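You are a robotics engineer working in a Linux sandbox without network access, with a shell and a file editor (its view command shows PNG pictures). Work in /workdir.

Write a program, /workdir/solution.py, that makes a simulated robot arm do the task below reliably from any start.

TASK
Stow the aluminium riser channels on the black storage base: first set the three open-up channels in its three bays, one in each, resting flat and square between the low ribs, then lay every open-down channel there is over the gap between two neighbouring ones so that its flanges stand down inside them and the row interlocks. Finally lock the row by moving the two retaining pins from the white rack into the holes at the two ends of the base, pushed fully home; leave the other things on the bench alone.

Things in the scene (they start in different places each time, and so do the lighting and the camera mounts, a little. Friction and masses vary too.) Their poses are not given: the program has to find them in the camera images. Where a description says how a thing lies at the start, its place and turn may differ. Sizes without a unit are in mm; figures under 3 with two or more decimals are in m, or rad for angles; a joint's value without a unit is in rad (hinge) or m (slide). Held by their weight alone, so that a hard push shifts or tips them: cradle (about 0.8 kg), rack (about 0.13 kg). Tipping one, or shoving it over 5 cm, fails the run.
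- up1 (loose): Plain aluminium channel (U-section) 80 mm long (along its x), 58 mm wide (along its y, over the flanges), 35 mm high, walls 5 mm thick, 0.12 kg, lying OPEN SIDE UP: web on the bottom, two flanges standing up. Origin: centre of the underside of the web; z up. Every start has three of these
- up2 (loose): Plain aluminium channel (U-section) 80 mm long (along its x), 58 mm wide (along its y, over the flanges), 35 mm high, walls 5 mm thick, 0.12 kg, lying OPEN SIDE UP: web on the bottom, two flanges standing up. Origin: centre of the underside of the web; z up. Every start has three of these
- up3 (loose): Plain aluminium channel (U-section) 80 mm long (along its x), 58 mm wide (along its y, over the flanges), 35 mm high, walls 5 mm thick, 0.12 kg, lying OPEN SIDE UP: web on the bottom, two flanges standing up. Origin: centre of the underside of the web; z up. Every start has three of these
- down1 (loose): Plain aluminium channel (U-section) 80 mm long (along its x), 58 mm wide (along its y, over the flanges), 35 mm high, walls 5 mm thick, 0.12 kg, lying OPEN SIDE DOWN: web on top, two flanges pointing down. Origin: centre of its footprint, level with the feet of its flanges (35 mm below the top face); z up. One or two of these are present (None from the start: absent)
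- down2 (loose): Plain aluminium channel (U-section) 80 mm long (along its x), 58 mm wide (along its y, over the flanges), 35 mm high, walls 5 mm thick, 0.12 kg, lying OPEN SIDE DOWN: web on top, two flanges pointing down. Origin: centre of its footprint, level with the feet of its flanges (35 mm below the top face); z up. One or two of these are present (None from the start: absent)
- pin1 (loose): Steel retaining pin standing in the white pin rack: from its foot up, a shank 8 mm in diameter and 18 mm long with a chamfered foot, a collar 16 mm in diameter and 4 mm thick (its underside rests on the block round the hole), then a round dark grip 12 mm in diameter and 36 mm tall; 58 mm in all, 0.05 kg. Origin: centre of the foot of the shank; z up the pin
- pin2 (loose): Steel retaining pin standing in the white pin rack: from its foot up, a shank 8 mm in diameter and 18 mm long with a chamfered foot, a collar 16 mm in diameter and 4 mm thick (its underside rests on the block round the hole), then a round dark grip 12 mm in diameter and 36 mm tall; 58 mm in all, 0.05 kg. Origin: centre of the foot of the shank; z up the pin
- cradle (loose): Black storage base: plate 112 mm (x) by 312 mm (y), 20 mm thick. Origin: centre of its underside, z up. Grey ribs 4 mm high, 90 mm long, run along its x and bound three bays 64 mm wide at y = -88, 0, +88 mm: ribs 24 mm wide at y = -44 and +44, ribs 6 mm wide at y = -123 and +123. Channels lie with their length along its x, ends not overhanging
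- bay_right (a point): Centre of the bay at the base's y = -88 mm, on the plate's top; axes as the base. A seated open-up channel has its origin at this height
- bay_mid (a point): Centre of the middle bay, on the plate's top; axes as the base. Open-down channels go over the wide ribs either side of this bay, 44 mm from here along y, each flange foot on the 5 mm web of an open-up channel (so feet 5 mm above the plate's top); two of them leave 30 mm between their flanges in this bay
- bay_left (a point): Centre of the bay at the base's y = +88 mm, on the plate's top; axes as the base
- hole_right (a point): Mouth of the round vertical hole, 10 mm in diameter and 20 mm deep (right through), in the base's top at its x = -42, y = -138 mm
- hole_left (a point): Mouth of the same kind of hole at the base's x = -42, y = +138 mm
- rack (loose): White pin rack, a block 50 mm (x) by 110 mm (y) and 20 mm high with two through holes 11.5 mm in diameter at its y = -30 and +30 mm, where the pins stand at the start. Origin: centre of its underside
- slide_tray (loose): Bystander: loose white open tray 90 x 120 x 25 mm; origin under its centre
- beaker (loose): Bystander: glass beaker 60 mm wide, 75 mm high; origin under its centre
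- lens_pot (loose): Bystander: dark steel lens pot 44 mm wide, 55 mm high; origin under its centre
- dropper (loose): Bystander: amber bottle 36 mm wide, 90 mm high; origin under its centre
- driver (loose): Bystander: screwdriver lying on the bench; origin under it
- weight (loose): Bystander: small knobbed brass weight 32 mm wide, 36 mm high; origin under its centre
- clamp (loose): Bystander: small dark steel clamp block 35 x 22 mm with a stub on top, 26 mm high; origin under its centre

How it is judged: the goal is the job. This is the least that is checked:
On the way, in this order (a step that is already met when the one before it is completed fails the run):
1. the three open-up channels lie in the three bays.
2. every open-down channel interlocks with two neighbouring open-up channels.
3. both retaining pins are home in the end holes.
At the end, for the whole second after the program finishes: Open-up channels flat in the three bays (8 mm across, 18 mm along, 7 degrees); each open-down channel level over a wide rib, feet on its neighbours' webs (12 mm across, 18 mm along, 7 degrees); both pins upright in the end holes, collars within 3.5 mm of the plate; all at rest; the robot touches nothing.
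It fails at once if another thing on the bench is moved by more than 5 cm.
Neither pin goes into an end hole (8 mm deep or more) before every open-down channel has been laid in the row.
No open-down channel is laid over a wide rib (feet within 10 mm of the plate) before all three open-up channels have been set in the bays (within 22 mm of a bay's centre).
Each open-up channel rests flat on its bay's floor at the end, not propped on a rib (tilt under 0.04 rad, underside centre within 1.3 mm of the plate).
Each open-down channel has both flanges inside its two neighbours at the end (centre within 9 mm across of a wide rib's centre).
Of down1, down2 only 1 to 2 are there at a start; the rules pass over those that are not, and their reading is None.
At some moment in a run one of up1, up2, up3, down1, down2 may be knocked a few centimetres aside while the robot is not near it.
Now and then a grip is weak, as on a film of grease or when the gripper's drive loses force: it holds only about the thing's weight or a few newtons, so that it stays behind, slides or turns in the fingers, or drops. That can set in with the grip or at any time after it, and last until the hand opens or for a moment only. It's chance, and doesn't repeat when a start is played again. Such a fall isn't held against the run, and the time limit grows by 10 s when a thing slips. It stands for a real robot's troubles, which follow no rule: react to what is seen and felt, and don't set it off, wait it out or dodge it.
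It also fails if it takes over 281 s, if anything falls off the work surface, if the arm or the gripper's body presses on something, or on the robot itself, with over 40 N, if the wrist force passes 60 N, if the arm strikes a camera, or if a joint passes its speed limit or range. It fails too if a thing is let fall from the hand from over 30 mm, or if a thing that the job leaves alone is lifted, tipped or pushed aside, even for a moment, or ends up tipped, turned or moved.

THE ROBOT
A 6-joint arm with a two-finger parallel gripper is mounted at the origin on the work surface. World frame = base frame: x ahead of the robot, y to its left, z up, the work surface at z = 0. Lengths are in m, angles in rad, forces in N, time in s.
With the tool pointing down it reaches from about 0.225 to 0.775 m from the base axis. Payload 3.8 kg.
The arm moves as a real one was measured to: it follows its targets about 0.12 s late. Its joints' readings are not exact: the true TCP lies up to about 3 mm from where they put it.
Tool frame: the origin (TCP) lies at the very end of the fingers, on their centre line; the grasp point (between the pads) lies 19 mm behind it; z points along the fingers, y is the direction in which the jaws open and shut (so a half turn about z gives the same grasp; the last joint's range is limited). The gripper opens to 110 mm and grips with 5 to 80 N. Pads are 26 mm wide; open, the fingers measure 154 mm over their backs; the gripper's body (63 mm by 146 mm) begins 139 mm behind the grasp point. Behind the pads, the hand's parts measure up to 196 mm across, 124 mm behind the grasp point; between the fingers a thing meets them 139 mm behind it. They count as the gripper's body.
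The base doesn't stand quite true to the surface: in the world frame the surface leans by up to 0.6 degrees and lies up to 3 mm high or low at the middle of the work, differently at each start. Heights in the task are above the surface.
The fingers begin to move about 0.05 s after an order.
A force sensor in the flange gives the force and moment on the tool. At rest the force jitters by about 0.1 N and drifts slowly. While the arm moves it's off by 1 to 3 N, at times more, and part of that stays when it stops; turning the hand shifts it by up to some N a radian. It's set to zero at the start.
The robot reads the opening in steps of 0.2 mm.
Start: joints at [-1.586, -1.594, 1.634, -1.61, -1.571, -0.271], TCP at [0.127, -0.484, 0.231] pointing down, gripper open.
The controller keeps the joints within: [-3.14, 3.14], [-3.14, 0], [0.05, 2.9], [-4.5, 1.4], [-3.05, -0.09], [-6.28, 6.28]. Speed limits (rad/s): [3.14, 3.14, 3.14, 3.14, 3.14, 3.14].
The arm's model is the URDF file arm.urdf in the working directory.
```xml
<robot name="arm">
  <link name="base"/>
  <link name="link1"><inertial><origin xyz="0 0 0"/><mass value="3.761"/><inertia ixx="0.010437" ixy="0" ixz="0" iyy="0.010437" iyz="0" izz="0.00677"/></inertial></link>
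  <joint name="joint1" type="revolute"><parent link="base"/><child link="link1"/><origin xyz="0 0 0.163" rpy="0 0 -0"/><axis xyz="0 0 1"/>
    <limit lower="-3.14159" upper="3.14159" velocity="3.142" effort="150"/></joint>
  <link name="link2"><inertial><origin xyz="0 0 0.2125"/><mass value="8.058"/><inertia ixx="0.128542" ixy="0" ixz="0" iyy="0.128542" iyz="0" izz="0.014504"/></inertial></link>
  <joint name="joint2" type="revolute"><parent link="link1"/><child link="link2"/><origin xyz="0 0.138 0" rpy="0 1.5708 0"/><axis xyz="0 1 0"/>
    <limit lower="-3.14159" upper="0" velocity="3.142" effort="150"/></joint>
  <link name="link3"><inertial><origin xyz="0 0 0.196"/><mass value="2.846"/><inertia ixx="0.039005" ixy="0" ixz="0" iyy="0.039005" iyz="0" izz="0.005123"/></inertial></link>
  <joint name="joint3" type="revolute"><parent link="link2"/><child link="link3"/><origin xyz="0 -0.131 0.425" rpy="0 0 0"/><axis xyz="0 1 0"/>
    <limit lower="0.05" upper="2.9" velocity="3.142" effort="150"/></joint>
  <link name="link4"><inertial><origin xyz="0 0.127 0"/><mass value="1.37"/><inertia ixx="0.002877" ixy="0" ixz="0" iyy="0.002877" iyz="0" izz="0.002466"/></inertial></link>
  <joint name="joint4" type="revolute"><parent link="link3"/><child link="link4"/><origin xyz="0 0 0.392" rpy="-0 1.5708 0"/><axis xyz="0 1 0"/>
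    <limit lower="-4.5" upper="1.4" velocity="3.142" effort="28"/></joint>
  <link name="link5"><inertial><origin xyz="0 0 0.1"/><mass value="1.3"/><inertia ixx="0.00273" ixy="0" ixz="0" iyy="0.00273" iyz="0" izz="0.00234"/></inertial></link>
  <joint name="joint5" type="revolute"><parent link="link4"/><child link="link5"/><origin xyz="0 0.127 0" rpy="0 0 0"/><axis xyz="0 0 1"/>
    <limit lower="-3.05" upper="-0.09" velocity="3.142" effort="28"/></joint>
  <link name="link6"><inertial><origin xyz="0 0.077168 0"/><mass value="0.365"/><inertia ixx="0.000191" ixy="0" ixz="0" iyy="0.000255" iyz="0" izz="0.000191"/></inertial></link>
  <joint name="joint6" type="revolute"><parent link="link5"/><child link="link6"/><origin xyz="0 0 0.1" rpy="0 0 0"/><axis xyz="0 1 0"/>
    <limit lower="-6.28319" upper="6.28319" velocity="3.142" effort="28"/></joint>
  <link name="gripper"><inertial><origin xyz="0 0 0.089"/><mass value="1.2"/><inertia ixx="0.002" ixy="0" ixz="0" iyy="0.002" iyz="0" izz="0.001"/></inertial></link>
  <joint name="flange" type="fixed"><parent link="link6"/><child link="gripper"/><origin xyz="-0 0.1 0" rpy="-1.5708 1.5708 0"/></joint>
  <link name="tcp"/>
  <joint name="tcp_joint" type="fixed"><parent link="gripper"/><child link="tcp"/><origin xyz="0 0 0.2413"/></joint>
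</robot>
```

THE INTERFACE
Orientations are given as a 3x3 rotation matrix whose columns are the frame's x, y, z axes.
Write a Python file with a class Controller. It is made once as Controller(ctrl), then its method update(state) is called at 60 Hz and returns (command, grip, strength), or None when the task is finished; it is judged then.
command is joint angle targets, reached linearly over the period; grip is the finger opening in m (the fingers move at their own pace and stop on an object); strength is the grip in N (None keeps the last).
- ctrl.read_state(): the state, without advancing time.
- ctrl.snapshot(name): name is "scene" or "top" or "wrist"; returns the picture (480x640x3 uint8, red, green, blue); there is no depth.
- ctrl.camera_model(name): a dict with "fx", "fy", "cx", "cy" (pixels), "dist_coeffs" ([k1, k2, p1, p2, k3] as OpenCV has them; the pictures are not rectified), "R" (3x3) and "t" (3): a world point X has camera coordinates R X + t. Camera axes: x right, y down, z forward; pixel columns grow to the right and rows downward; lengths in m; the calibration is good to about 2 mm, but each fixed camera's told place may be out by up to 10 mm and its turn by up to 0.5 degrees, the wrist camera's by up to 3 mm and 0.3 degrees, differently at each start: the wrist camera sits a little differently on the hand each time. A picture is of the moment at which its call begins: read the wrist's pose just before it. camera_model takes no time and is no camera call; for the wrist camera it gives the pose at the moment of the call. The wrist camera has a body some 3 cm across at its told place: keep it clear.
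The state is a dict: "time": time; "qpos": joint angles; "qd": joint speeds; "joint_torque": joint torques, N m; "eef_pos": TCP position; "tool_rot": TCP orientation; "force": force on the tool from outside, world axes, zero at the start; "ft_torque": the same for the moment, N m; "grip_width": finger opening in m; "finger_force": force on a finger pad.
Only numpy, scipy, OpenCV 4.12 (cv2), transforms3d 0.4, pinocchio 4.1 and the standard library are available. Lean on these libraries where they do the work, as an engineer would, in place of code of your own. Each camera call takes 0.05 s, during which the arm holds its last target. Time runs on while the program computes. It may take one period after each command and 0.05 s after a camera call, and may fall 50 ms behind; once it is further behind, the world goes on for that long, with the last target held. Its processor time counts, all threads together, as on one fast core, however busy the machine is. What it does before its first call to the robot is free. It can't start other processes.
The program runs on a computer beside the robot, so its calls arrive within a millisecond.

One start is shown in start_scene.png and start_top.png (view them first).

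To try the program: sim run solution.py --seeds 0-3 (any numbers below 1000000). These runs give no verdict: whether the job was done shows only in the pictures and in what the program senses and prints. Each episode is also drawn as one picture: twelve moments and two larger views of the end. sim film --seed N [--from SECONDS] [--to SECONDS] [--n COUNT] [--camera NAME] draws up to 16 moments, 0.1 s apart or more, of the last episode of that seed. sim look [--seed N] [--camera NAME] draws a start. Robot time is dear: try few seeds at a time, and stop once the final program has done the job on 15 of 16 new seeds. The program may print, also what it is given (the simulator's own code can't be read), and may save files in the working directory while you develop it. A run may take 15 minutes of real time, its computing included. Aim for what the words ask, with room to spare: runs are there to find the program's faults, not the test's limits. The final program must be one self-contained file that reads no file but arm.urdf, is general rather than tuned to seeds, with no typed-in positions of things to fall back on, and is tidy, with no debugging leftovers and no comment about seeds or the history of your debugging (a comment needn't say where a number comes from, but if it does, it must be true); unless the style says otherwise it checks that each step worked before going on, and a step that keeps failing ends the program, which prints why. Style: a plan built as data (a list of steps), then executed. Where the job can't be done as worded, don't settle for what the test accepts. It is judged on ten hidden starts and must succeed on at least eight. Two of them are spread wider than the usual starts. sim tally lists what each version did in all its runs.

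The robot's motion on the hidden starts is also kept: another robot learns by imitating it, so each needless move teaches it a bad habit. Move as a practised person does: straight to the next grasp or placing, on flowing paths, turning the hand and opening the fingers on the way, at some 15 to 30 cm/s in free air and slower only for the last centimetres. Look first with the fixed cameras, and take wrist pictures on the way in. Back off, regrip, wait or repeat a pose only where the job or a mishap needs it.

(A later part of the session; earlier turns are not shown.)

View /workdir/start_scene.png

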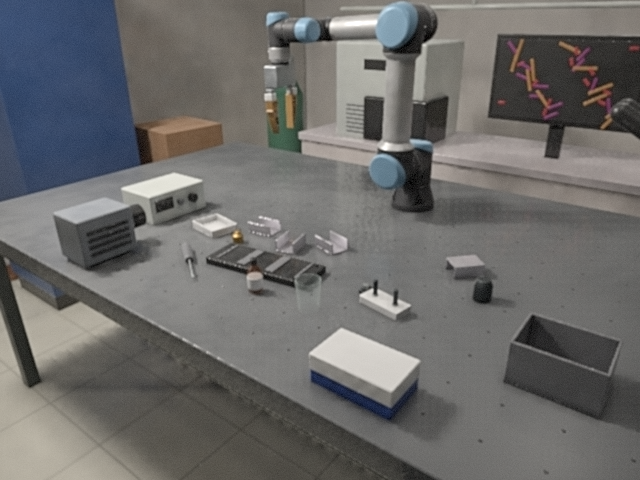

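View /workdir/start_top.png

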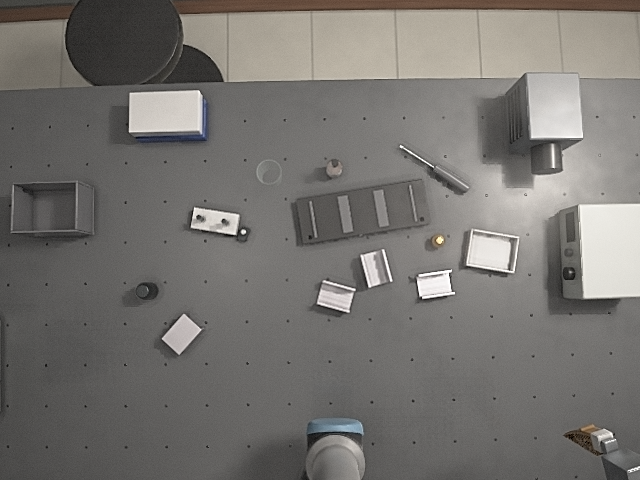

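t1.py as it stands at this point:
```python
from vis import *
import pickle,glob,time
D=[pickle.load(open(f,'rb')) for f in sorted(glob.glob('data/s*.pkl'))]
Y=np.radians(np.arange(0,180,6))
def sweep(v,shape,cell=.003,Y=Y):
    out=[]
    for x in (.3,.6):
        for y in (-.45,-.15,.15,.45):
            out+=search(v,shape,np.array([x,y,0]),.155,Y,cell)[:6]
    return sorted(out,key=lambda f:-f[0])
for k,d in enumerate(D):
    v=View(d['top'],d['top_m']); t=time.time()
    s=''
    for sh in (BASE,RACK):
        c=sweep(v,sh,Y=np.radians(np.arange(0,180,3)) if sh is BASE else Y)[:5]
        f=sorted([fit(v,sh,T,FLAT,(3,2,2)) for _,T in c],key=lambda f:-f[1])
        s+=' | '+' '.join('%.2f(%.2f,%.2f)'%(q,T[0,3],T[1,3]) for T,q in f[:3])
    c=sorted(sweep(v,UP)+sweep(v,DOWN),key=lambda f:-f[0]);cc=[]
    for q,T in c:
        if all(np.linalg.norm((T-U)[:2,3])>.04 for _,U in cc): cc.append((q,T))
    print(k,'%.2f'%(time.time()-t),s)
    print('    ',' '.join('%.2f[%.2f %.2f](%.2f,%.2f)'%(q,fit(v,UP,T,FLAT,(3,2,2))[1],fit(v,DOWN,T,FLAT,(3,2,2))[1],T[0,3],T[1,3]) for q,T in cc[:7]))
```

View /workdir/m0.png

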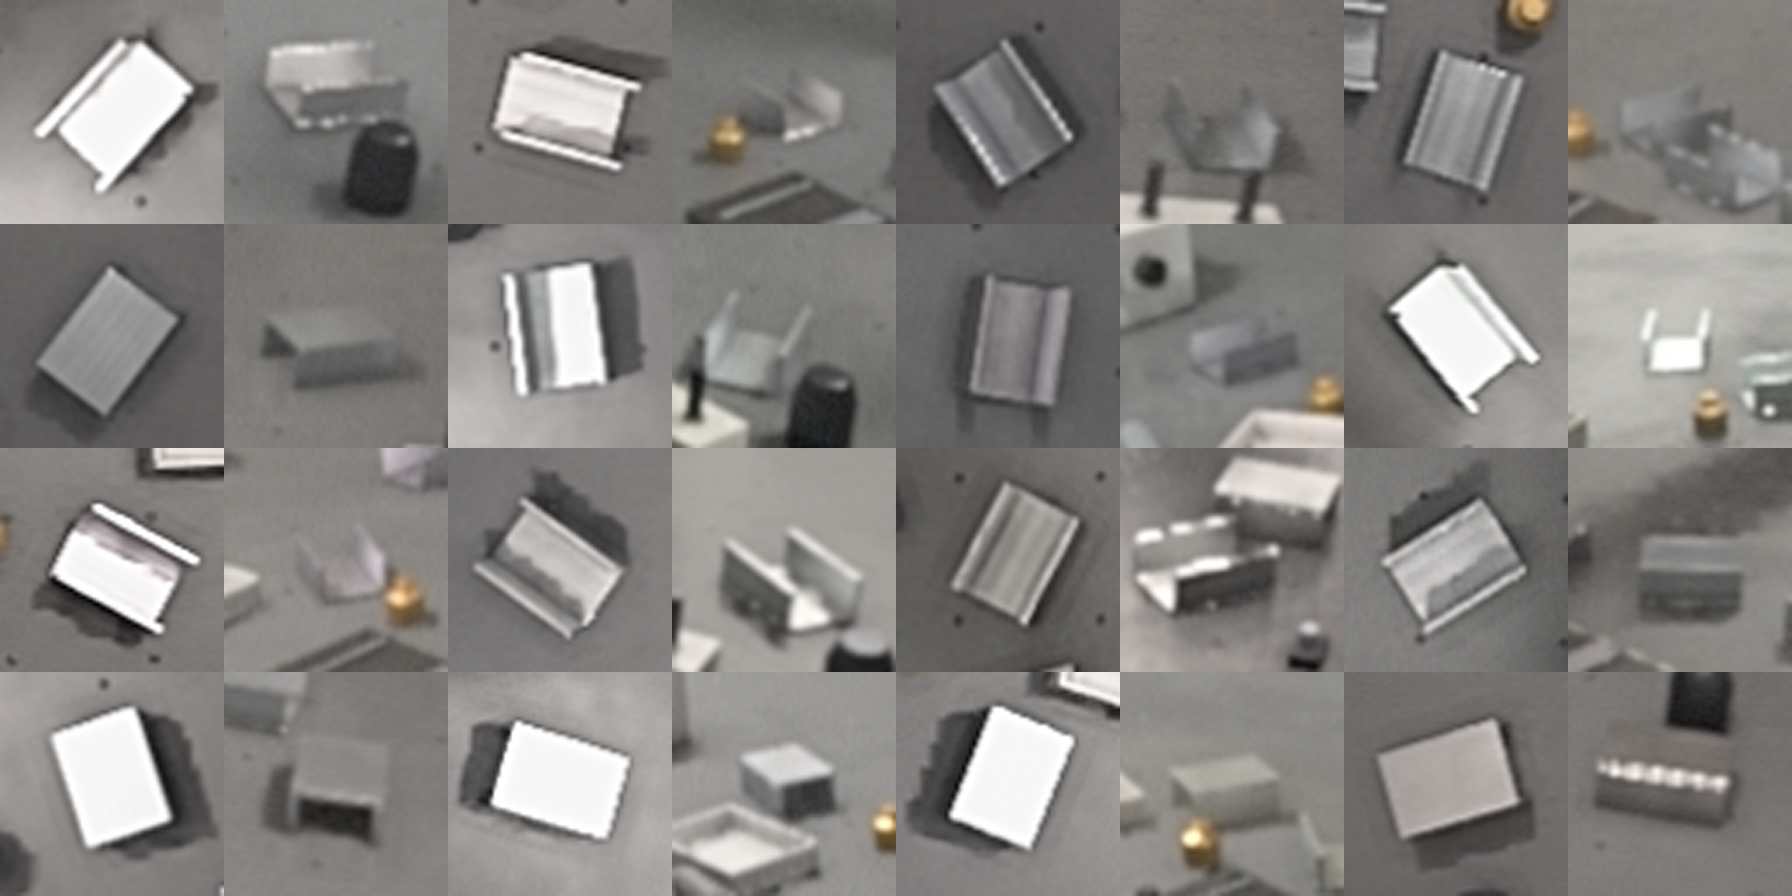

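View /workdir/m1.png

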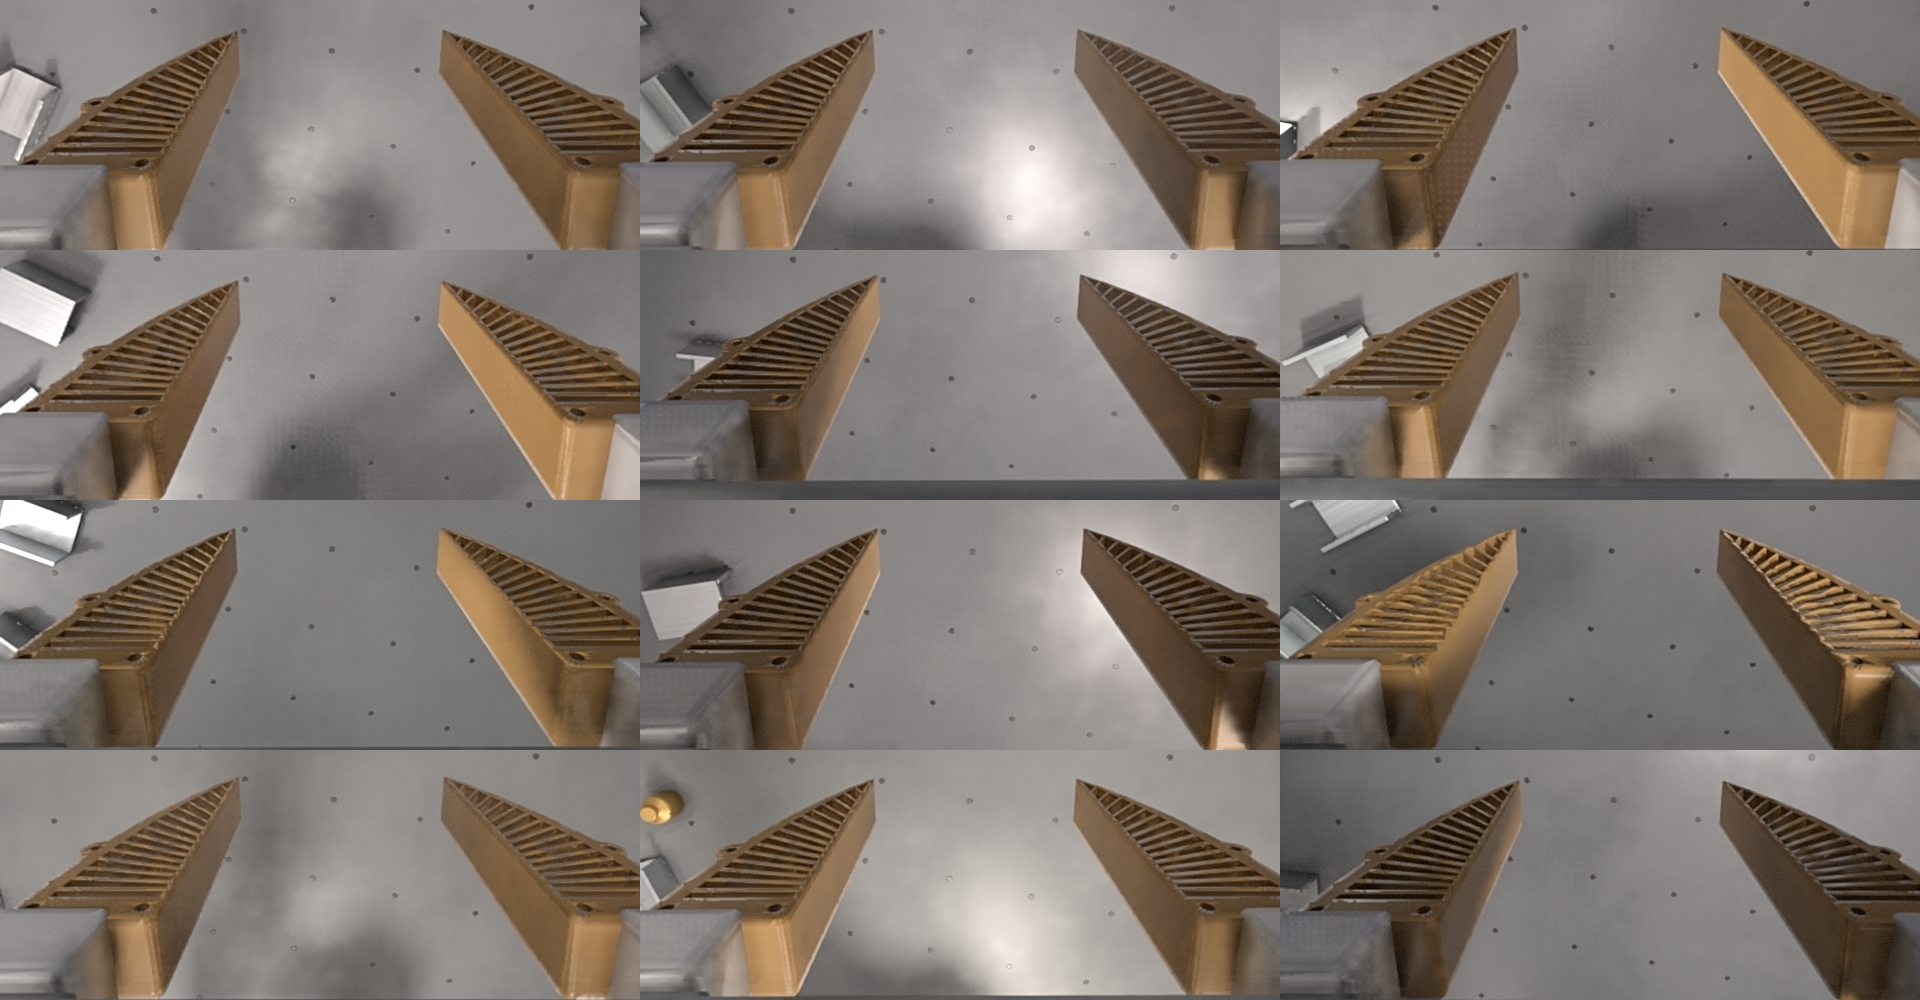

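```bash
cd /workdir; cat > vis.py <<'E'
import cv2
import numpy as np
from scipy.spatial.transform import Rotation
cv2.setNumThreads(1)
MM = 1e-3

def pose(position=(0, 0, 0), yaw=0.0):
    T = np.eye(4)
    T[:2, :2] = [[np.cos(yaw), -np.sin(yaw)], [np.sin(yaw), np.cos(yaw)]]
    T[:3, 3] = position
    return T
def apply(T, p): return np.asarray(p) @ T[:3, :3].T + T[:3, 3]
def yaw_of(T): return np.arctan2(T[1, 0], T[0, 0])
inv = np.linalg.inv

class Shape:
    def __init__(self, lit, plain, boxes, top, step=5):
        pts, tan, sg = [], [], []
        for k, (a, b) in enumerate(np.array(lit + plain, float)):
            L = np.linalg.norm(b - a)
            n = max(1, round(L / step))
            pts.append(a + np.outer((np.arange(n) + .5) / n, b - a))
            tan.append(np.tile((b - a) / L, (n, 1)))
            sg += [k < len(lit)] * n
        self.points, self.tangents, self.lit = np.vstack(pts) * MM, np.vstack(tan), np.array(sg)
        self.boxes = np.array(boxes, float).reshape(-1,2,3) * MM
        self.top = top * MM
    def hides(self, eye, points):
        lo, hi = self.boxes[:, None, 0] + .2 * MM, self.boxes[:, None, 1] - .2 * MM
        d = 1 / (eye - points + 1e-12)
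        a, b = (lo - points) * d, (hi - points) * d
        enter, leave = np.minimum(a, b).max(2), np.maximum(a, b).min(2)
        return ((enter < leave) & (leave > 0)).any(0)
    def outline(self, eye):
        seen = ~self.hides(eye, self.points)
        return self.points[seen], self.tangents[seen], self.lit[seen]

def loop(c): return list(zip(c, c[1:] + c[:1]))
def rect(x, y0, y1, z): return loop([(-x, y0, z), (x, y0, z), (x, y1, z), (-x, y1, z)])
def flip(e): return [(b,a) for a,b in e]
def mirrored(e): return e+[((-a[0],-a[1],a[2]),(-b[0],-b[1],b[2])) for a,b in e]
UP = Shape(mirrored([((40,29,35),(-40,29,35)),((40,24,35),(40,29,35)),((40,-29,35),(40,-24,35)),((40,-24,5),(40,24,5))]),
   mirrored([((40,24,35),(-40,24,35)),((40,29,0),(-40,29,0)),((40,-29,0),(40,29,0))]+[((40,y,5),(40,y,35)) for y in (-29,-24,24,29)]),
   [((-40,-29,0),(40,29,5)),((-40,-29,0),(40,-24,35)),((-40,24,0),(40,29,35))],35)
DOWN = Shape(rect(40,-29,29,35),
   mirrored([((40,29,0),(-40,29,0)),((40,-24,30),(40,24,30))]+[((40,y,0),(40,y,30)) for y in (-29,-24,24,29)]),
   [((-40,-29,30),(40,29,35)),((-40,-29,0),(40,-24,35)),((-40,24,0),(40,29,35))],35)
RIBS = ((-126, -120), (-56, -32), (32, 56), (120, 126))
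BASE = Shape(flip(rect(56, -156, 156, 20)) + [e for a, b in RIBS for e in rect(45, a, b, 24)],[],
             [((-56, -156, 0), (56, 156, 20))], 22, 8)
RACK = Shape(rect(25, -55, 55, 20),[], [((-25, -55, 0), (25, 55, 20))], 20)
TRAY = Shape(rect(45, -60, 60, 25),[], [], 25)

class View:
    def __init__(self, image, m):
        self.K = np.array([[m['fx'], 0, m['cx']], [0, m['fy'], m['cy']], [0, 0, 1]])
        self.rgb = cv2.undistort(image, self.K, np.asarray(m['dist_coeffs'], float))
        self.grey = cv2.cvtColor(self.rgb, cv2.COLOR_RGB2GRAY).astype(np.float32)
        self.T = np.eye(4); self.T[:3, :3] = m['R']; self.T[:3, 3] = m['t']
    @property
    def eye(self): return inv(self.T)[:3, 3]
    def project(self, P):
        c = apply(self.T, P) @ self.K.T
        return c[..., :2] / c[..., 2:]
    def sample(self, px):
        return cv2.remap(self.grey, np.asarray(px, np.float32), None, cv2.INTER_LINEAR, borderMode=cv2.BORDER_REPLICATE)
    def plan_view(self, corner, size, cell, z):
        P = self.K @ self.T[:3]
        H = P @ np.array([[cell, 0, corner[0]], [0, cell, corner[1]], [0, 0, z], [0, 0, 1]])
        return cv2.warpPerspective(self.grey, H, size, flags=cv2.INTER_LINEAR | cv2.WARP_INVERSE_MAP, borderMode=cv2.BORDER_REPLICATE)

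BINS = 24
def search(view, shape, centre, reach, yaws, cell):
    z = centre[2] + shape.top
    n = int(reach / cell)
    pad = int((np.linalg.norm(shape.points[:, :2], axis=1).max() + .03) / cell)
    side = 2 * (n + pad) + 1
    img = cv2.GaussianBlur(view.plan_view(centre[:2] - (n + pad) * cell, (side, side), cell, z), (0, 0), .7)
    gx, gy = cv2.Sobel(img, -1, 1, 0, scale=1/8), cv2.Sobel(img, -1, 0, 1, scale=1/8)
    mag = np.hypot(gx, gy)+1e-3
    strength = mag / (mag + 4)
    gx/=mag; gy/=mag
    maps = []
    for a in np.arange(BINS) * 2 * np.pi / BINS:
        c=np.maximum(gx * np.float32(np.cos(a)) + gy * np.float32(np.sin(a)), 0); c*=c; c*=c
        maps.append(strength*c*c)
    eye = view.eye
    scores = np.zeros((len(yaws), 2 * n + 1, 2 * n + 1), np.float32)
    for score, yaw in zip(scores, yaws):
        T = pose(centre, yaw)
        p, t, lit = shape.outline(apply(inv(T), eye))
        p, t = apply(T, p[lit]), t[lit] @ T[:3, :3].T
        p = eye + (p - eye) * ((z - eye[2]) / (p[:, 2:] - eye[2]))
        cells = np.clip(np.rint((p[:, :2] - centre[:2]) / cell).astype(int) + pad, 0, 2 * pad)
        bins = np.rint((np.arctan2(t[:, 1], t[:, 0]) / (2*np.pi) + .25) * BINS).astype(int) % BINS
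        for (i, j), b in zip(cells.tolist(), bins.tolist()):
            score += maps[b][j:j + 2 * n + 1, i:i + 2 * n + 1]
        score /= len(p)
    best = scores.max(0)
    js, is_ = np.nonzero((best >= cv2.dilate(best, np.ones((9, 9))))&(best>.2))
    found = [(best[j, i], pose(centre + [(i - n) * cell, (j - n) * cell, 0], yaws[scores[:, j, i].argmax()])) for j, i in zip(js, is_)]
    return sorted(found, key=lambda f: -f[0])

def edges_near(view, shape, T, reach, hidden=None):
    p, t, lit = shape.outline(apply(inv(T), view.eye))
    P = apply(T, p)
    px = view.project(P)
    along = view.project(P + t @ T[:3, :3].T * MM) - px
    size = np.linalg.norm(along, axis=1, keepdims=True)
    ok = (px > 4).all(1) & (px < (636, 476)).all(1) & (size[:, 0] > .25 * size.max())
    if hidden: ok &= ~hidden(P, px)
    P, px, along, lit = P[ok], px[ok], (along / size)[ok], lit[ok]
    normal = along[:, ::-1] * (1, -1)
    s = np.arange(-reach - 1, reach + 1.01, .5)
    line = px[:, None] + s[:, None] * normal[:, None]
    prof = sum(view.sample(line + k * along[:, None]) for k in (-1.5, 0, 1.5)) / 3
    g = prof[:, 2:] - prof[:, :-2]; s = s[1:-1]
    g = np.where(lit[:,None], np.maximum(g,0), np.abs(g))
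    a, b, c = g[:, :-2], g[:, 1:-1], g[:, 2:]; s = s[1:-1]
    merit = np.where((b >= a) & (b > c), b / (b + 10) * np.exp(-.5 * (s / (.7 * reach)) ** 2), 0)
    k = merit.argmax(1); r = np.arange(len(k))
    a, b, c = a[r, k], b[r, k], c[r, k]
    off = s[k] + .25 * (a - c) / np.minimum(a - 2 * b + c, -1e-6)
    w = np.where(merit[r, k] > 0, b * b / (b * b + 25), 0)
    return P, px, normal, np.where(w > 0, off, 0), w*np.where(lit,1,.3), lit

def fit(view, shape, T, slack, reaches=(4, 3, 2, 2), hidden=None):
    total = np.zeros(6)
    prior = np.diag(1 / np.maximum(np.asarray(slack, float), 1e-6) ** 2)
    T = T.copy()
    for reach in reaches:
        P, px, normal, off, w, lit = edges_near(view, shape, T, reach, hidden)
        arm = P - T[:3, 3]
        grad = np.stack([((view.project(P + e * 1e-4) - px) * normal).sum(1) / 1e-4 for e in np.eye(3)], 1)
        J = np.hstack([grad @ T[:3, :3], np.cross(arm, grad) @ T[:3, :3]])
        d = np.zeros(6)
        for scale in (reach, reach / 2, reach / 3, reach / 4):
            W = w / (1 + ((off - J @ d) / scale) ** 2) ** 2
            d = np.linalg.solve(J.T @ (W[:, None] * J) + prior, J.T @ (W * off) - prior @ total)
        total += d
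        T[:3, 3] += T[:3, :3] @ d[:3]
        T[:3, :3] = T[:3, :3] @ Rotation.from_rotvec(d[3:]).as_matrix()
    return T, float(np.mean((w * np.exp(-.5 * ((off - J @ d) / .6) ** 2))[lit]))
FLAT = (.02, .02, 0, 0, 0, .2)
def draw(img, view, shape, T, col, k=1):
    p, t,_ = shape.outline(apply(inv(T), view.eye))
    for u in view.project(apply(T, p)): cv2.circle(img, tuple(np.rint((u + .5) * k - .5).astype(int).tolist()), 1 if k>2 else 0, col, -1)
E
cat > t1.py <<'E'
from vis import *
import pickle,glob,time
D=[pickle.load(open(f,'rb')) for f in sorted(glob.glob('data/s*.pkl'))]
Y=np.radians(np.arange(0,180,6))
def sweep(v,shape,cell=.003,Y=Y):
    out=[]
    for x in (.3,.6):
        for y in (-.45,-.15,.15,.45):
            out+=search(v,shape,np.array([x,y,0]),.155,Y,cell)[:6]
    return sorted(out,key=lambda f:-f[0])
def rough(v,T):
    g=np.stack(np.meshgrid(np.arange(-35,36,2.5),np.arange(-24,25,2.),[35.]),-1)[:,:,0]*MM
    s=v.sample(v.project(apply(T,g)));return s.std()/s.mean()
for k,d in enumerate(D):
    v=View(d['top'],d['top_m']); t=time.time()
    s='';ex=[]
    for sh in (BASE,RACK,TRAY):
        c=sweep(v,sh,Y=np.radians(np.arange(0,180,3)) if sh is BASE else Y)[:5]
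        f=sorted([fit(v,sh,T,(.02,.02,.01,0,0,.2),(3,2,2)) for _,T in c],key=lambda f:-f[1])
        ex.append(f[0][0]); f=[f[0]]+[x for x in f if np.linalg.norm((x[0]-ex[-1])[:2,3])>.03]
        s+=' | '+' '.join('%.2f(%.2f,%.2f,%.0f)'%(q,T[0,3],T[1,3],T[2,3]*1e3) for T,q in f[:2])
    c=sorted(sweep(v,UP)+sweep(v,DOWN),key=lambda f:-f[0]);cc=[]
    for q,T in c:
        if all(np.linalg.norm((T-U)[:2,3])>.045 for U in ex+[u for _,u in cc]): cc.append((q,T))
    print(k,'%.2f'%(time.time()-t),s)
    o=''
    for q,T in cc[:6]:
        a,b=fit(v,UP,T,FLAT,(3,2,2)),fit(v,DOWN,T,FLAT,(3,2,2))
        o+=' %.2f[%.2f %.2f %.3f]'%(q,a[1],b[1],rough(v,b[0]))
    print('   ',o)
E
python3 t1.py
```

```bash
cd /workdir; cat > t3.py <<'E'
from vis import *
import pickle,glob
D=[pickle.load(open(f,'rb')) for f in sorted(glob.glob('data/s*.pkl'))]
ims=[]
for k in (0,8):
    v=View(D[k]['wrist'],D[k]['wrist_m']);st=D[k]['st'];T=pose(st['eef_pos']);T[:3,:3]=st['tool_rot']
    r=v.rgb.astype(np.float32); c=np.clip((r[...,0]-r[...,2])/(r[...,0]+r[...,2]+10)*600,0,255).astype(np.uint8)
    for im in (v.rgb, cv2.cvtColor(c,cv2.COLOR_GRAY2RGB)):
        im=cv2.resize(im,None,fx=3,fy=3,interpolation=cv2.INTER_CUBIC)
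        draw(im,v,Shape([],mirrored([((x,55.2,0),(x,55.2,-110)) for x in (-13,13)]+[((-13,55.2,0),(13,55.2,0))]),[],0,3),T,(0,255,0),3)
        ims.append(im[740:])
cv2.imwrite('m0.png',np.vstack(ims[:3])[:,:,::-1])
E
python3 t3.py
```

View /workdir/m0.png

```text
0 1.63  | 0.65(0.62,0.00,4) 0.39(0.63,0.09,1) | 0.87(0.61,0.31,15) 0.67(0.38,0.40,-0) | 0.85(0.65,-0.34,10) 0.48(0.61,-0.09,13)
     0.83[0.72 0.90 0.019] 0.80[0.70 0.51 0.138] 0.76[0.95 0.90 0.143] 0.75[0.89 0.79 0.180] 0.56[0.59 0.58 0.374] 0.53[0.56 0.52 0.290]
1 1.61  | 0.67(0.61,-0.04,-6) 0.42(0.60,0.05,-1) | 0.98(0.58,0.25,5) 0.65(0.65,-0.32,2) | 0.96(0.62,-0.31,0) 0.63(0.63,-0.13,11)
     0.84[0.85 0.98 0.020] 0.83[0.87 0.98 0.018] 0.77[0.97 0.80 0.094] 0.75[0.97 0.80 0.133] 0.72[0.94 0.76 0.131] 0.48[0.48 0.50 0.390]
2 1.57  | 0.65(0.68,-0.07,3) 0.40(0.68,-0.15,-4) | 0.96(0.55,0.37,8) 0.60(0.60,-0.38,5) | 0.94(0.61,-0.38,10) 0.48(0.67,-0.07,4)
     0.83[0.76 0.94 0.027] 0.78[0.97 0.94 0.163] 0.78[0.98 0.90 0.101] 0.77[0.97 0.84 0.154] 0.57[0.68 0.69 0.369] 0.52[0.56 0.56 0.282]
3 1.53  | 0.71(0.61,-0.07,4) 0.43(0.60,-0.16,1) | 0.96(0.60,0.24,9) 0.63(0.45,0.28,0) | 0.92(0.70,-0.47,8) 0.50(0.61,-0.07,2)
     0.83[0.69 0.80 0.009] 0.83[0.84 0.94 0.027] 0.80[0.94 0.89 0.223] 0.72[0.96 0.80 0.113] 0.72[0.95 0.91 0.173] 0.59[0.61 0.67 0.384]
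4 1.58  | 0.72(0.67,-0.07,-7) 0.45(0.66,-0.15,-4) | 0.95(0.60,0.21,7) 0.57(0.58,-0.36,-2) | 0.93(0.58,-0.36,3) 0.52(0.65,-0.14,7)
     0.83[0.83 0.98 0.022] 0.82[0.93 0.90 0.094] 0.76[0.97 0.84 0.121] 0.76[0.95 0.92 0.112] 0.40[0.47 0.54 0.249] 0.38[0.48 0.49 0.163]
5 1.48  | 0.66(0.68,0.06,-6) 0.40(0.68,-0.03,-1) | 0.98(0.61,0.30,7) 0.66(0.57,-0.38,2) | 0.78(0.59,-0.36,-2) 0.41(0.47,0.42,-2)
     0.87[0.79 0.88 0.009] 0.83[0.87 0.97 0.050] 0.78[0.92 0.86 0.163] 0.76[0.95 0.76 0.189] 0.72[0.96 0.77 0.120] 0.57[0.51 0.57 0.375]
6 1.62  | 0.60(0.64,-0.04,-1) 0.36(0.64,-0.13,-0) | 0.93(0.59,0.26,11) 0.60(0.65,-0.35,6) | 0.97(0.67,-0.35,3) 0.44(0.65,0.04,6)
     0.83[0.84 0.97 0.023] 0.77[0.97 0.86 0.156] 0.75[0.97 0.91 0.121] 0.70[0.91 0.83 0.167] 0.45[0.53 0.50 0.311] 0.43[0.48 0.48 0.385]
7 1.58  | 0.67(0.65,-0.09,2) 0.41(0.65,-0.18,-0) | 0.96(0.52,0.46,5) 0.64(0.64,-0.39,5) | 0.98(0.62,-0.39,9) 0.47(0.65,-0.10,2)
     0.80[0.75 0.94 0.036] 0.78[0.98 0.91 0.097] 0.74[0.91 0.94 0.106] 0.70[0.96 0.66 0.195] 0.38[0.37 0.41 0.088] 0.38[0.40 0.42 0.151]
8 1.46  | 0.69(0.62,-0.06,3) 0.43(0.63,-0.15,3) | 0.85(0.55,0.39,9) 0.53(0.61,-0.36,-1) | 0.97(0.63,-0.36,6) 0.49(0.62,-0.06,3)
     0.84[0.84 0.95 0.032] 0.78[0.95 0.86 0.168] 0.78[0.87 0.61 0.140] 0.72[0.91 0.87 0.126] 0.43[0.42 0.47 0.165] 0.41[0.42 0.50 0.146]
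9 1.45  | 0.70(0.67,0.01,-0) 0.42(0.66,0.10,2) | 0.98(0.49,0.27,4) 0.59(0.64,-0.37,4) | 0.97(0.65,-0.38,9) 0.50(0.67,0.01,2)
     0.85[0.79 0.97 0.028] 0.78[0.97 0.87 0.093] 0.78[0.98 0.86 0.161] 0.71[0.96 0.85 0.193] 0.49[0.50 0.47 0.285] 0.48[0.44 0.50 0.370]
10 1.51  | 0.65(0.60,-0.09,-4) 0.39(0.60,-0.18,-0) | 0.94(0.58,0.33,10) 0.62(0.58,-0.35,3) | 0.94(0.56,-0.34,3) 0.59(0.60,-0.18,10)
     0.81[0.54 0.86 0.008] 0.79[0.98 0.80 0.134] 0.79[0.93 0.89 0.075] 0.76[0.96 0.94 0.069] 0.45[0.51 0.50 0.307] 0.44[0.44 0.40 0.540]
11 1.53  | 0.68(0.66,-0.08,-4) 0.46(0.65,-0.17,-1) | 0.94(0.49,0.41,4) 0.66(0.51,-0.02,-2) | 0.92(0.66,-0.39,6) 0.59(0.67,0.01,14)
     0.81[0.82 0.99 0.021] 0.80[0.96 0.92 0.138] 0.77[0.98 0.92 0.093] 0.75[0.98 0.91 0.132] 0.41[0.46 0.54 0.208] 0.40[0.49 0.54 0.254]
12 1.55  | 0.69(0.68,-0.00,-0) 0.43(0.67,-0.09,2) | 0.85(0.60,0.28,7) 0.49(0.58,-0.36,-1) | 0.97(0.59,-0.37,3) 0.53(0.58,0.13,-6)
     0.84[0.79 0.94 0.028] 0.81[0.76 0.90 0.009] 0.79[0.96 0.87 0.206] 0.77[0.98 0.81 0.148] 0.75[0.97 0.66 0.187] 0.41[0.36 0.32 0.034]
13 1.67  | 0.73(0.60,0.08,6) 0.47(0.60,-0.01,6) | 0.97(0.54,0.32,6) 0.71(0.43,0.06,-2) | 0.98(0.58,-0.32,8) 0.53(0.42,0.05,0)
     0.86[0.64 0.99 0.022] 0.78[0.95 0.94 0.129] 0.75[0.93 0.79 0.236] 0.73[0.93 0.85 0.166] 0.51[0.42 0.41 0.288] 0.50[0.48 0.52 0.346]
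14 2.07  | 0.61(0.66,0.02,2) 0.38(0.65,0.11,-2) | 0.98(0.49,0.46,4) 0.61(0.47,-0.19,-4) | 0.96(0.66,-0.35,7) 0.46(0.63,0.11,11)
     0.79[0.80 0.98 0.042] 0.79[0.82 0.94 0.037] 0.76[0.95 0.95 0.113] 0.72[0.90 0.79 0.206] 0.71[0.94 0.83 0.156] 0.42[0.48 0.49 0.111]
15 1.60  | 0.62(0.65,0.11,1) 0.39(0.64,0.03,1) | 0.98(0.55,0.26,6) 0.68(0.48,-0.24,-2) | 0.96(0.57,-0.38,-1) 0.55(0.65,0.21,12)
     0.80[0.88 0.98 0.032] 0.75[0.93 0.82 0.232] 0.74[0.97 0.77 0.114] 0.72[0.94 0.65 0.206] 0.39[0.45 0.47 0.079] 0.38[0.51 0.48 0.327]
16 1.65  | 0.68(0.70,-0.02,5) 0.43(0.69,-0.11,5) | 0.90(0.63,0.25,10) 0.59(0.53,-0.05,-3) | 0.96(0.66,-0.33,9) 0.47(0.69,0.07,9)
     0.82[0.65 0.80 0.007] 0.81[0.95 0.91 0.215] 0.80[0.92 0.81 0.111] 0.79[0.83 0.96 0.026] 0.68[0.96 0.83 0.159] 0.42[0.45 0.47 0.124]
17 1.49  | 0.63(0.66,0.06,-2) 0.38(0.66,-0.02,-4) | 0.97(0.53,0.34,7) 0.66(0.56,-0.32,2) | 0.98(0.58,-0.32,-1) 0.32(0.66,-0.03,2)
     0.81[0.87 0.97 0.027] 0.78[0.97 0.84 0.130] 0.72[0.96 0.84 0.168] 0.70[0.85 0.78 0.287] 0.56[0.57 0.57 0.339] 0.53[0.67 0.65 0.272]
18 1.53  | 0.76(0.65,0.06,-5) 0.46(0.66,0.15,-4) | 0.90(0.54,0.38,5) 0.58(0.53,0.42,3) | 0.90(0.63,-0.39,-1) 0.44(0.52,0.37,-1)
     0.79[0.84 0.95 0.029] 0.73[0.97 0.86 0.170] 0.69[0.90 0.71 0.164] 0.66[0.87 0.73 0.117] 0.38[0.35 0.48 0.164] 0.37[0.31 0.42 0.258]
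19 1.56  | 0.67(0.68,0.08,-3) 0.43(0.67,-0.00,5) | 0.92(0.45,0.37,1) 0.53(0.61,-0.29,-4) | 0.97(0.63,-0.30,-0) 0.55(0.68,0.18,12)
     0.82[0.61 0.95 0.009] 0.76[0.98 0.87 0.210] 0.76[0.97 0.80 0.156] 0.75[0.97 0.89 0.166] 0.42[0.59 0.56 0.439] 0.40[0.59 0.57 0.588]
20 1.54  | 0.66(0.69,-0.07,9) 0.41(0.69,0.02,2) | 0.86(0.66,0.23,9) 0.59(0.55,0.08,-3) | 0.93(0.55,-0.38,15) 0.46(0.69,-0.07,5)
     0.84[0.82 0.98 0.037] 0.83[0.75 0.94 0.044] 0.77[0.94 0.95 0.137] 0.74[0.91 0.63 0.229] 0.73[0.95 0.83 0.150] 0.45[0.41 0.48 0.141]
21 1.57  | 0.64(0.68,-0.09,5) 0.39(0.67,-0.18,3) | 0.97(0.64,0.25,6) 0.64(0.48,0.02,-3) | 0.89(0.58,-0.34,11) 0.50(0.66,-0.18,6)
     0.81[0.62 0.93 0.034] 0.76[0.94 0.88 0.189] 0.75[0.94 0.82 0.094] 0.72[0.96 0.93 0.130] 0.46[0.59 0.57 0.290] 0.44[0.51 0.47 0.518]
22 1.58  | 0.66(0.62,-0.05,-0) 0.38(0.62,-0.14,-2) | 0.89(0.60,0.34,10) 0.59(0.54,-0.35,6) | 0.98(0.56,-0.36,8) 0.47(0.51,0.39,-1)
     0.82[0.61 0.96 0.024] 0.78[0.97 0.90 0.104] 0.74[0.91 0.78 0.118] 0.67[0.93 0.83 0.166] 0.47[0.44 0.46 0.388] 0.45[0.49 0.46 0.302]
23 1.58  | 0.57(0.69,0.01,2) 0.34(0.71,0.10,-1) | 0.92(0.57,0.27,9) 0.63(0.64,-0.39,-2) | 0.96(0.66,-0.39,11) 0.55(0.69,0.10,9)
     0.86[0.78 0.91 0.024] 0.83[0.86 0.95 0.030] 0.82[0.95 0.92 0.103] 0.80[0.98 0.93 0.171] 0.74[0.92 0.77 0.166] 0.38[0.46 0.51 0.306]
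24 1.66  | 0.68(0.62,0.05,-4) 0.43(0.62,0.13,-2) | 0.98(0.59,0.30,5) 0.66(0.47,0.07,-2) | 0.97(0.58,-0.35,-0) 0.40(0.49,-0.60,-0)
     0.81[0.94 0.92 0.114] 0.79[0.85 0.98 0.035] 0.78[0.96 0.85 0.186] 0.73[0.93 0.77 0.265] 0.56[0.56 0.55 0.287] 0.56[0.63 0.59 0.378]
25 1.67  | 0.61(0.68,-0.06,-10) 0.39(0.67,-0.14,-4) | 0.99(0.51,0.23,1) 0.64(0.52,-0.26,-3) | 0.98(0.61,-0.36,-2) 0.58(0.68,-0.13,10)
     0.82[0.93 0.97 0.024] 0.75[0.98 0.87 0.192] 0.72[0.97 0.81 0.083] 0.69[0.96 0.80 0.183] 0.48[0.45 0.48 0.078] 0.46[0.43 0.45 0.139]
26 1.72  | 0.69(0.66,-0.10,-8) 0.38(0.66,-0.01,-6) | 0.95(0.52,0.34,4) 0.67(0.56,-0.39,-2) | 0.92(0.56,-0.39,3) 0.45(0.54,-0.16,1)
     0.82[0.84 0.94 0.046] 0.81[0.96 0.86 0.100] 0.73[0.94 0.79 0.216] 0.73[0.91 0.66 0.201] 0.44[0.39 0.41 0.115] 0.38[0.34 0.39 0.174]
27 1.62  | 0.70(0.68,0.09,3) 0.45(0.67,-0.00,3) | 0.92(0.53,0.37,9) 0.64(0.66,-0.21,5) | 0.98(0.64,-0.22,11) 0.44(0.68,0.00,4)
     0.78[0.79 0.93 0.024] 0.75[0.95 0.78 0.181] 0.71[0.96 0.89 0.169] 0.69[0.91 0.88 0.116] 0.48[0.46 0.48 0.126] 0.45[0.48 0.50 0.129]
28 1.59  | 0.64(0.61,0.12,5) 0.38(0.60,0.04,2) | 0.87(0.47,0.40,6) 0.57(0.61,-0.31,5) | 0.97(0.61,-0.32,6) 0.51(0.61,0.22,12)
     0.84[0.78 0.91 0.025] 0.81[0.96 0.93 0.108] 0.76[0.96 0.84 0.243] 0.75[0.96 0.89 0.168] 0.37[0.47 0.47 0.122] 0.35[0.49 0.49 0.357]
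29 1.59  | 0.66(0.67,0.01,-6) 0.39(0.68,0.09,-4) | 0.94(0.60,0.32,6) 0.63(0.61,-0.36,6) | 0.99(0.61,-0.36,6) 0.43(0.68,0.08,6)
     0.83[0.83 0.91 0.022] 0.76[0.96 0.77 0.130] 0.75[0.95 0.86 0.141] 0.74[0.95 0.84 0.250] 0.47[0.46 0.42 0.294] 0.46[0.47 0.49 0.378]
30 1.64  | 0.73(0.60,-0.03,-5) 0.47(0.60,-0.11,4) | 0.93(0.62,0.25,2) 0.73(0.67,0.59,-4) | 0.98(0.65,-0.33,0) 0.42(0.60,0.07,5)
     0.84[0.84 0.98 0.029] 0.78[0.98 0.88 0.093] 0.77[0.94 0.83 0.171] 0.75[0.94 0.77 0.146] 0.39[0.33 0.35 0.147] 0.38[0.45 0.45 0.122]
31 1.65  | 0.64(0.71,0.07,3) 0.38(0.71,-0.02,4) | 0.95(0.49,0.37,5) 0.54(0.64,-0.40,-2) | 0.89(0.62,-0.40,2) 0.48(0.71,0.06,4)
     0.83[0.80 0.97 0.022] 0.82[0.83 0.99 0.044] 0.75[0.96 0.83 0.111] 0.71[0.96 0.89 0.133] 0.67[0.97 0.68 0.170] 0.40[0.42 0.47 0.115]
32 1.73  | 0.69(0.70,-0.05,3) 0.42(0.70,-0.13,3) | 0.93(0.61,0.34,5) 0.71(0.51,-0.08,-4) | 0.98(0.60,-0.34,7) 0.45(0.50,-0.60,-1)
     0.85[0.66 0.80 0.010] 0.80[0.94 0.88 0.158] 0.79[0.96 0.88 0.147] 0.78[0.93 0.92 0.203] 0.55[0.49 0.52 0.383] 0.54[0.39 0.43 0.307]
33 1.53  | 0.65(0.66,0.05,1) 0.38(0.66,0.14,-0) | 0.93(0.49,0.34,10) 0.62(0.42,0.10,-0) | 0.97(0.63,-0.34,9) 0.43(0.44,-0.15,-1)
     0.86[0.78 0.94 0.016] 0.82[0.86 0.84 0.197] 0.71[0.94 0.86 0.119] 0.66[0.92 0.65 0.174] 0.44[0.53 0.50 0.301] 0.44[0.50 0.47 0.548]
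34 1.42  | 0.62(0.69,0.08,-6) 0.37(0.69,0.17,-6) | 0.98(0.51,0.45,1) 0.64(0.55,0.12,-3) | 0.96(0.59,-0.33,4) 0.54(0.68,0.18,9)
     0.84[0.84 0.98 0.021] 0.80[0.98 0.93 0.148] 0.77[0.97 0.90 0.215] 0.74[0.96 0.88 0.145] 0.45[0.45 0.47 0.087] 0.43[0.46 0.48 0.077]
35 1.41  | 0.71(0.64,-0.05,4) 0.47(0.62,0.03,2) | 0.91(0.55,0.38,9) 0.63(0.69,-0.38,5) | 0.98(0.67,-0.38,6) 0.42(0.64,-0.13,6)
     0.83[0.77 0.96 0.045] 0.82[0.83 0.97 0.035] 0.75[0.97 0.86 0.113] 0.74[0.92 0.85 0.147] 0.73[0.92 0.84 0.103] 0.40[0.37 0.40 0.102]
36 1.61  | 0.57(0.66,-0.13,2) 0.37(0.65,-0.22,0) | 0.97(0.62,0.24,8) 0.62(0.55,-0.38,5) | 0.99(0.57,-0.38,7) 0.44(0.53,-0.10,2)
     0.82[0.84 0.96 0.029] 0.79[0.75 0.91 0.033] 0.76[0.96 0.91 0.093] 0.71[0.93 0.80 0.169] 0.67[0.91 0.73 0.201] 0.42[0.44 0.46 0.103]
37 1.67  | 0.75(0.63,-0.04,2) 0.47(0.63,-0.13,3) | 0.99(0.54,0.35,4) 0.62(0.67,-0.36,5) | 0.98(0.65,-0.36,9) 0.49(0.63,-0.05,3)
     0.81[0.77 0.89 0.020] 0.81[0.85 0.97 0.026] 0.76[0.98 0.68 0.184] 0.75[0.93 0.81 0.270] 0.74[0.96 0.81 0.135] 0.59[0.71 0.70 0.382]
38 1.58  | 0.57(0.70,-0.06,0) 0.38(0.70,-0.15,5) | 0.95(0.53,0.39,1) 0.52(0.68,-0.36,-0) | 0.94(0.68,-0.36,11) 0.51(0.68,0.03,11)
     0.82[0.89 0.97 0.024] 0.82[0.83 0.99 0.028] 0.74[0.92 0.89 0.157] 0.74[0.95 0.86 0.188] 0.62[0.94 0.68 0.163] 0.47[0.45 0.48 0.120]
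39 1.52  | 0.55(0.70,-0.01,2) 0.38(0.70,-0.10,4) | 0.93(0.55,0.38,4) 0.66(0.56,-0.29,-4) | 0.93(0.68,-0.36,5) 0.50(0.65,-0.34,1)
     0.84[0.81 0.95 0.040] 0.79[0.81 0.97 0.038] 0.76[0.90 0.77 0.186] 0.75[0.97 0.85 0.087] 0.75[0.84 0.75 0.242] 0.43[0.45 0.48 0.155]
```

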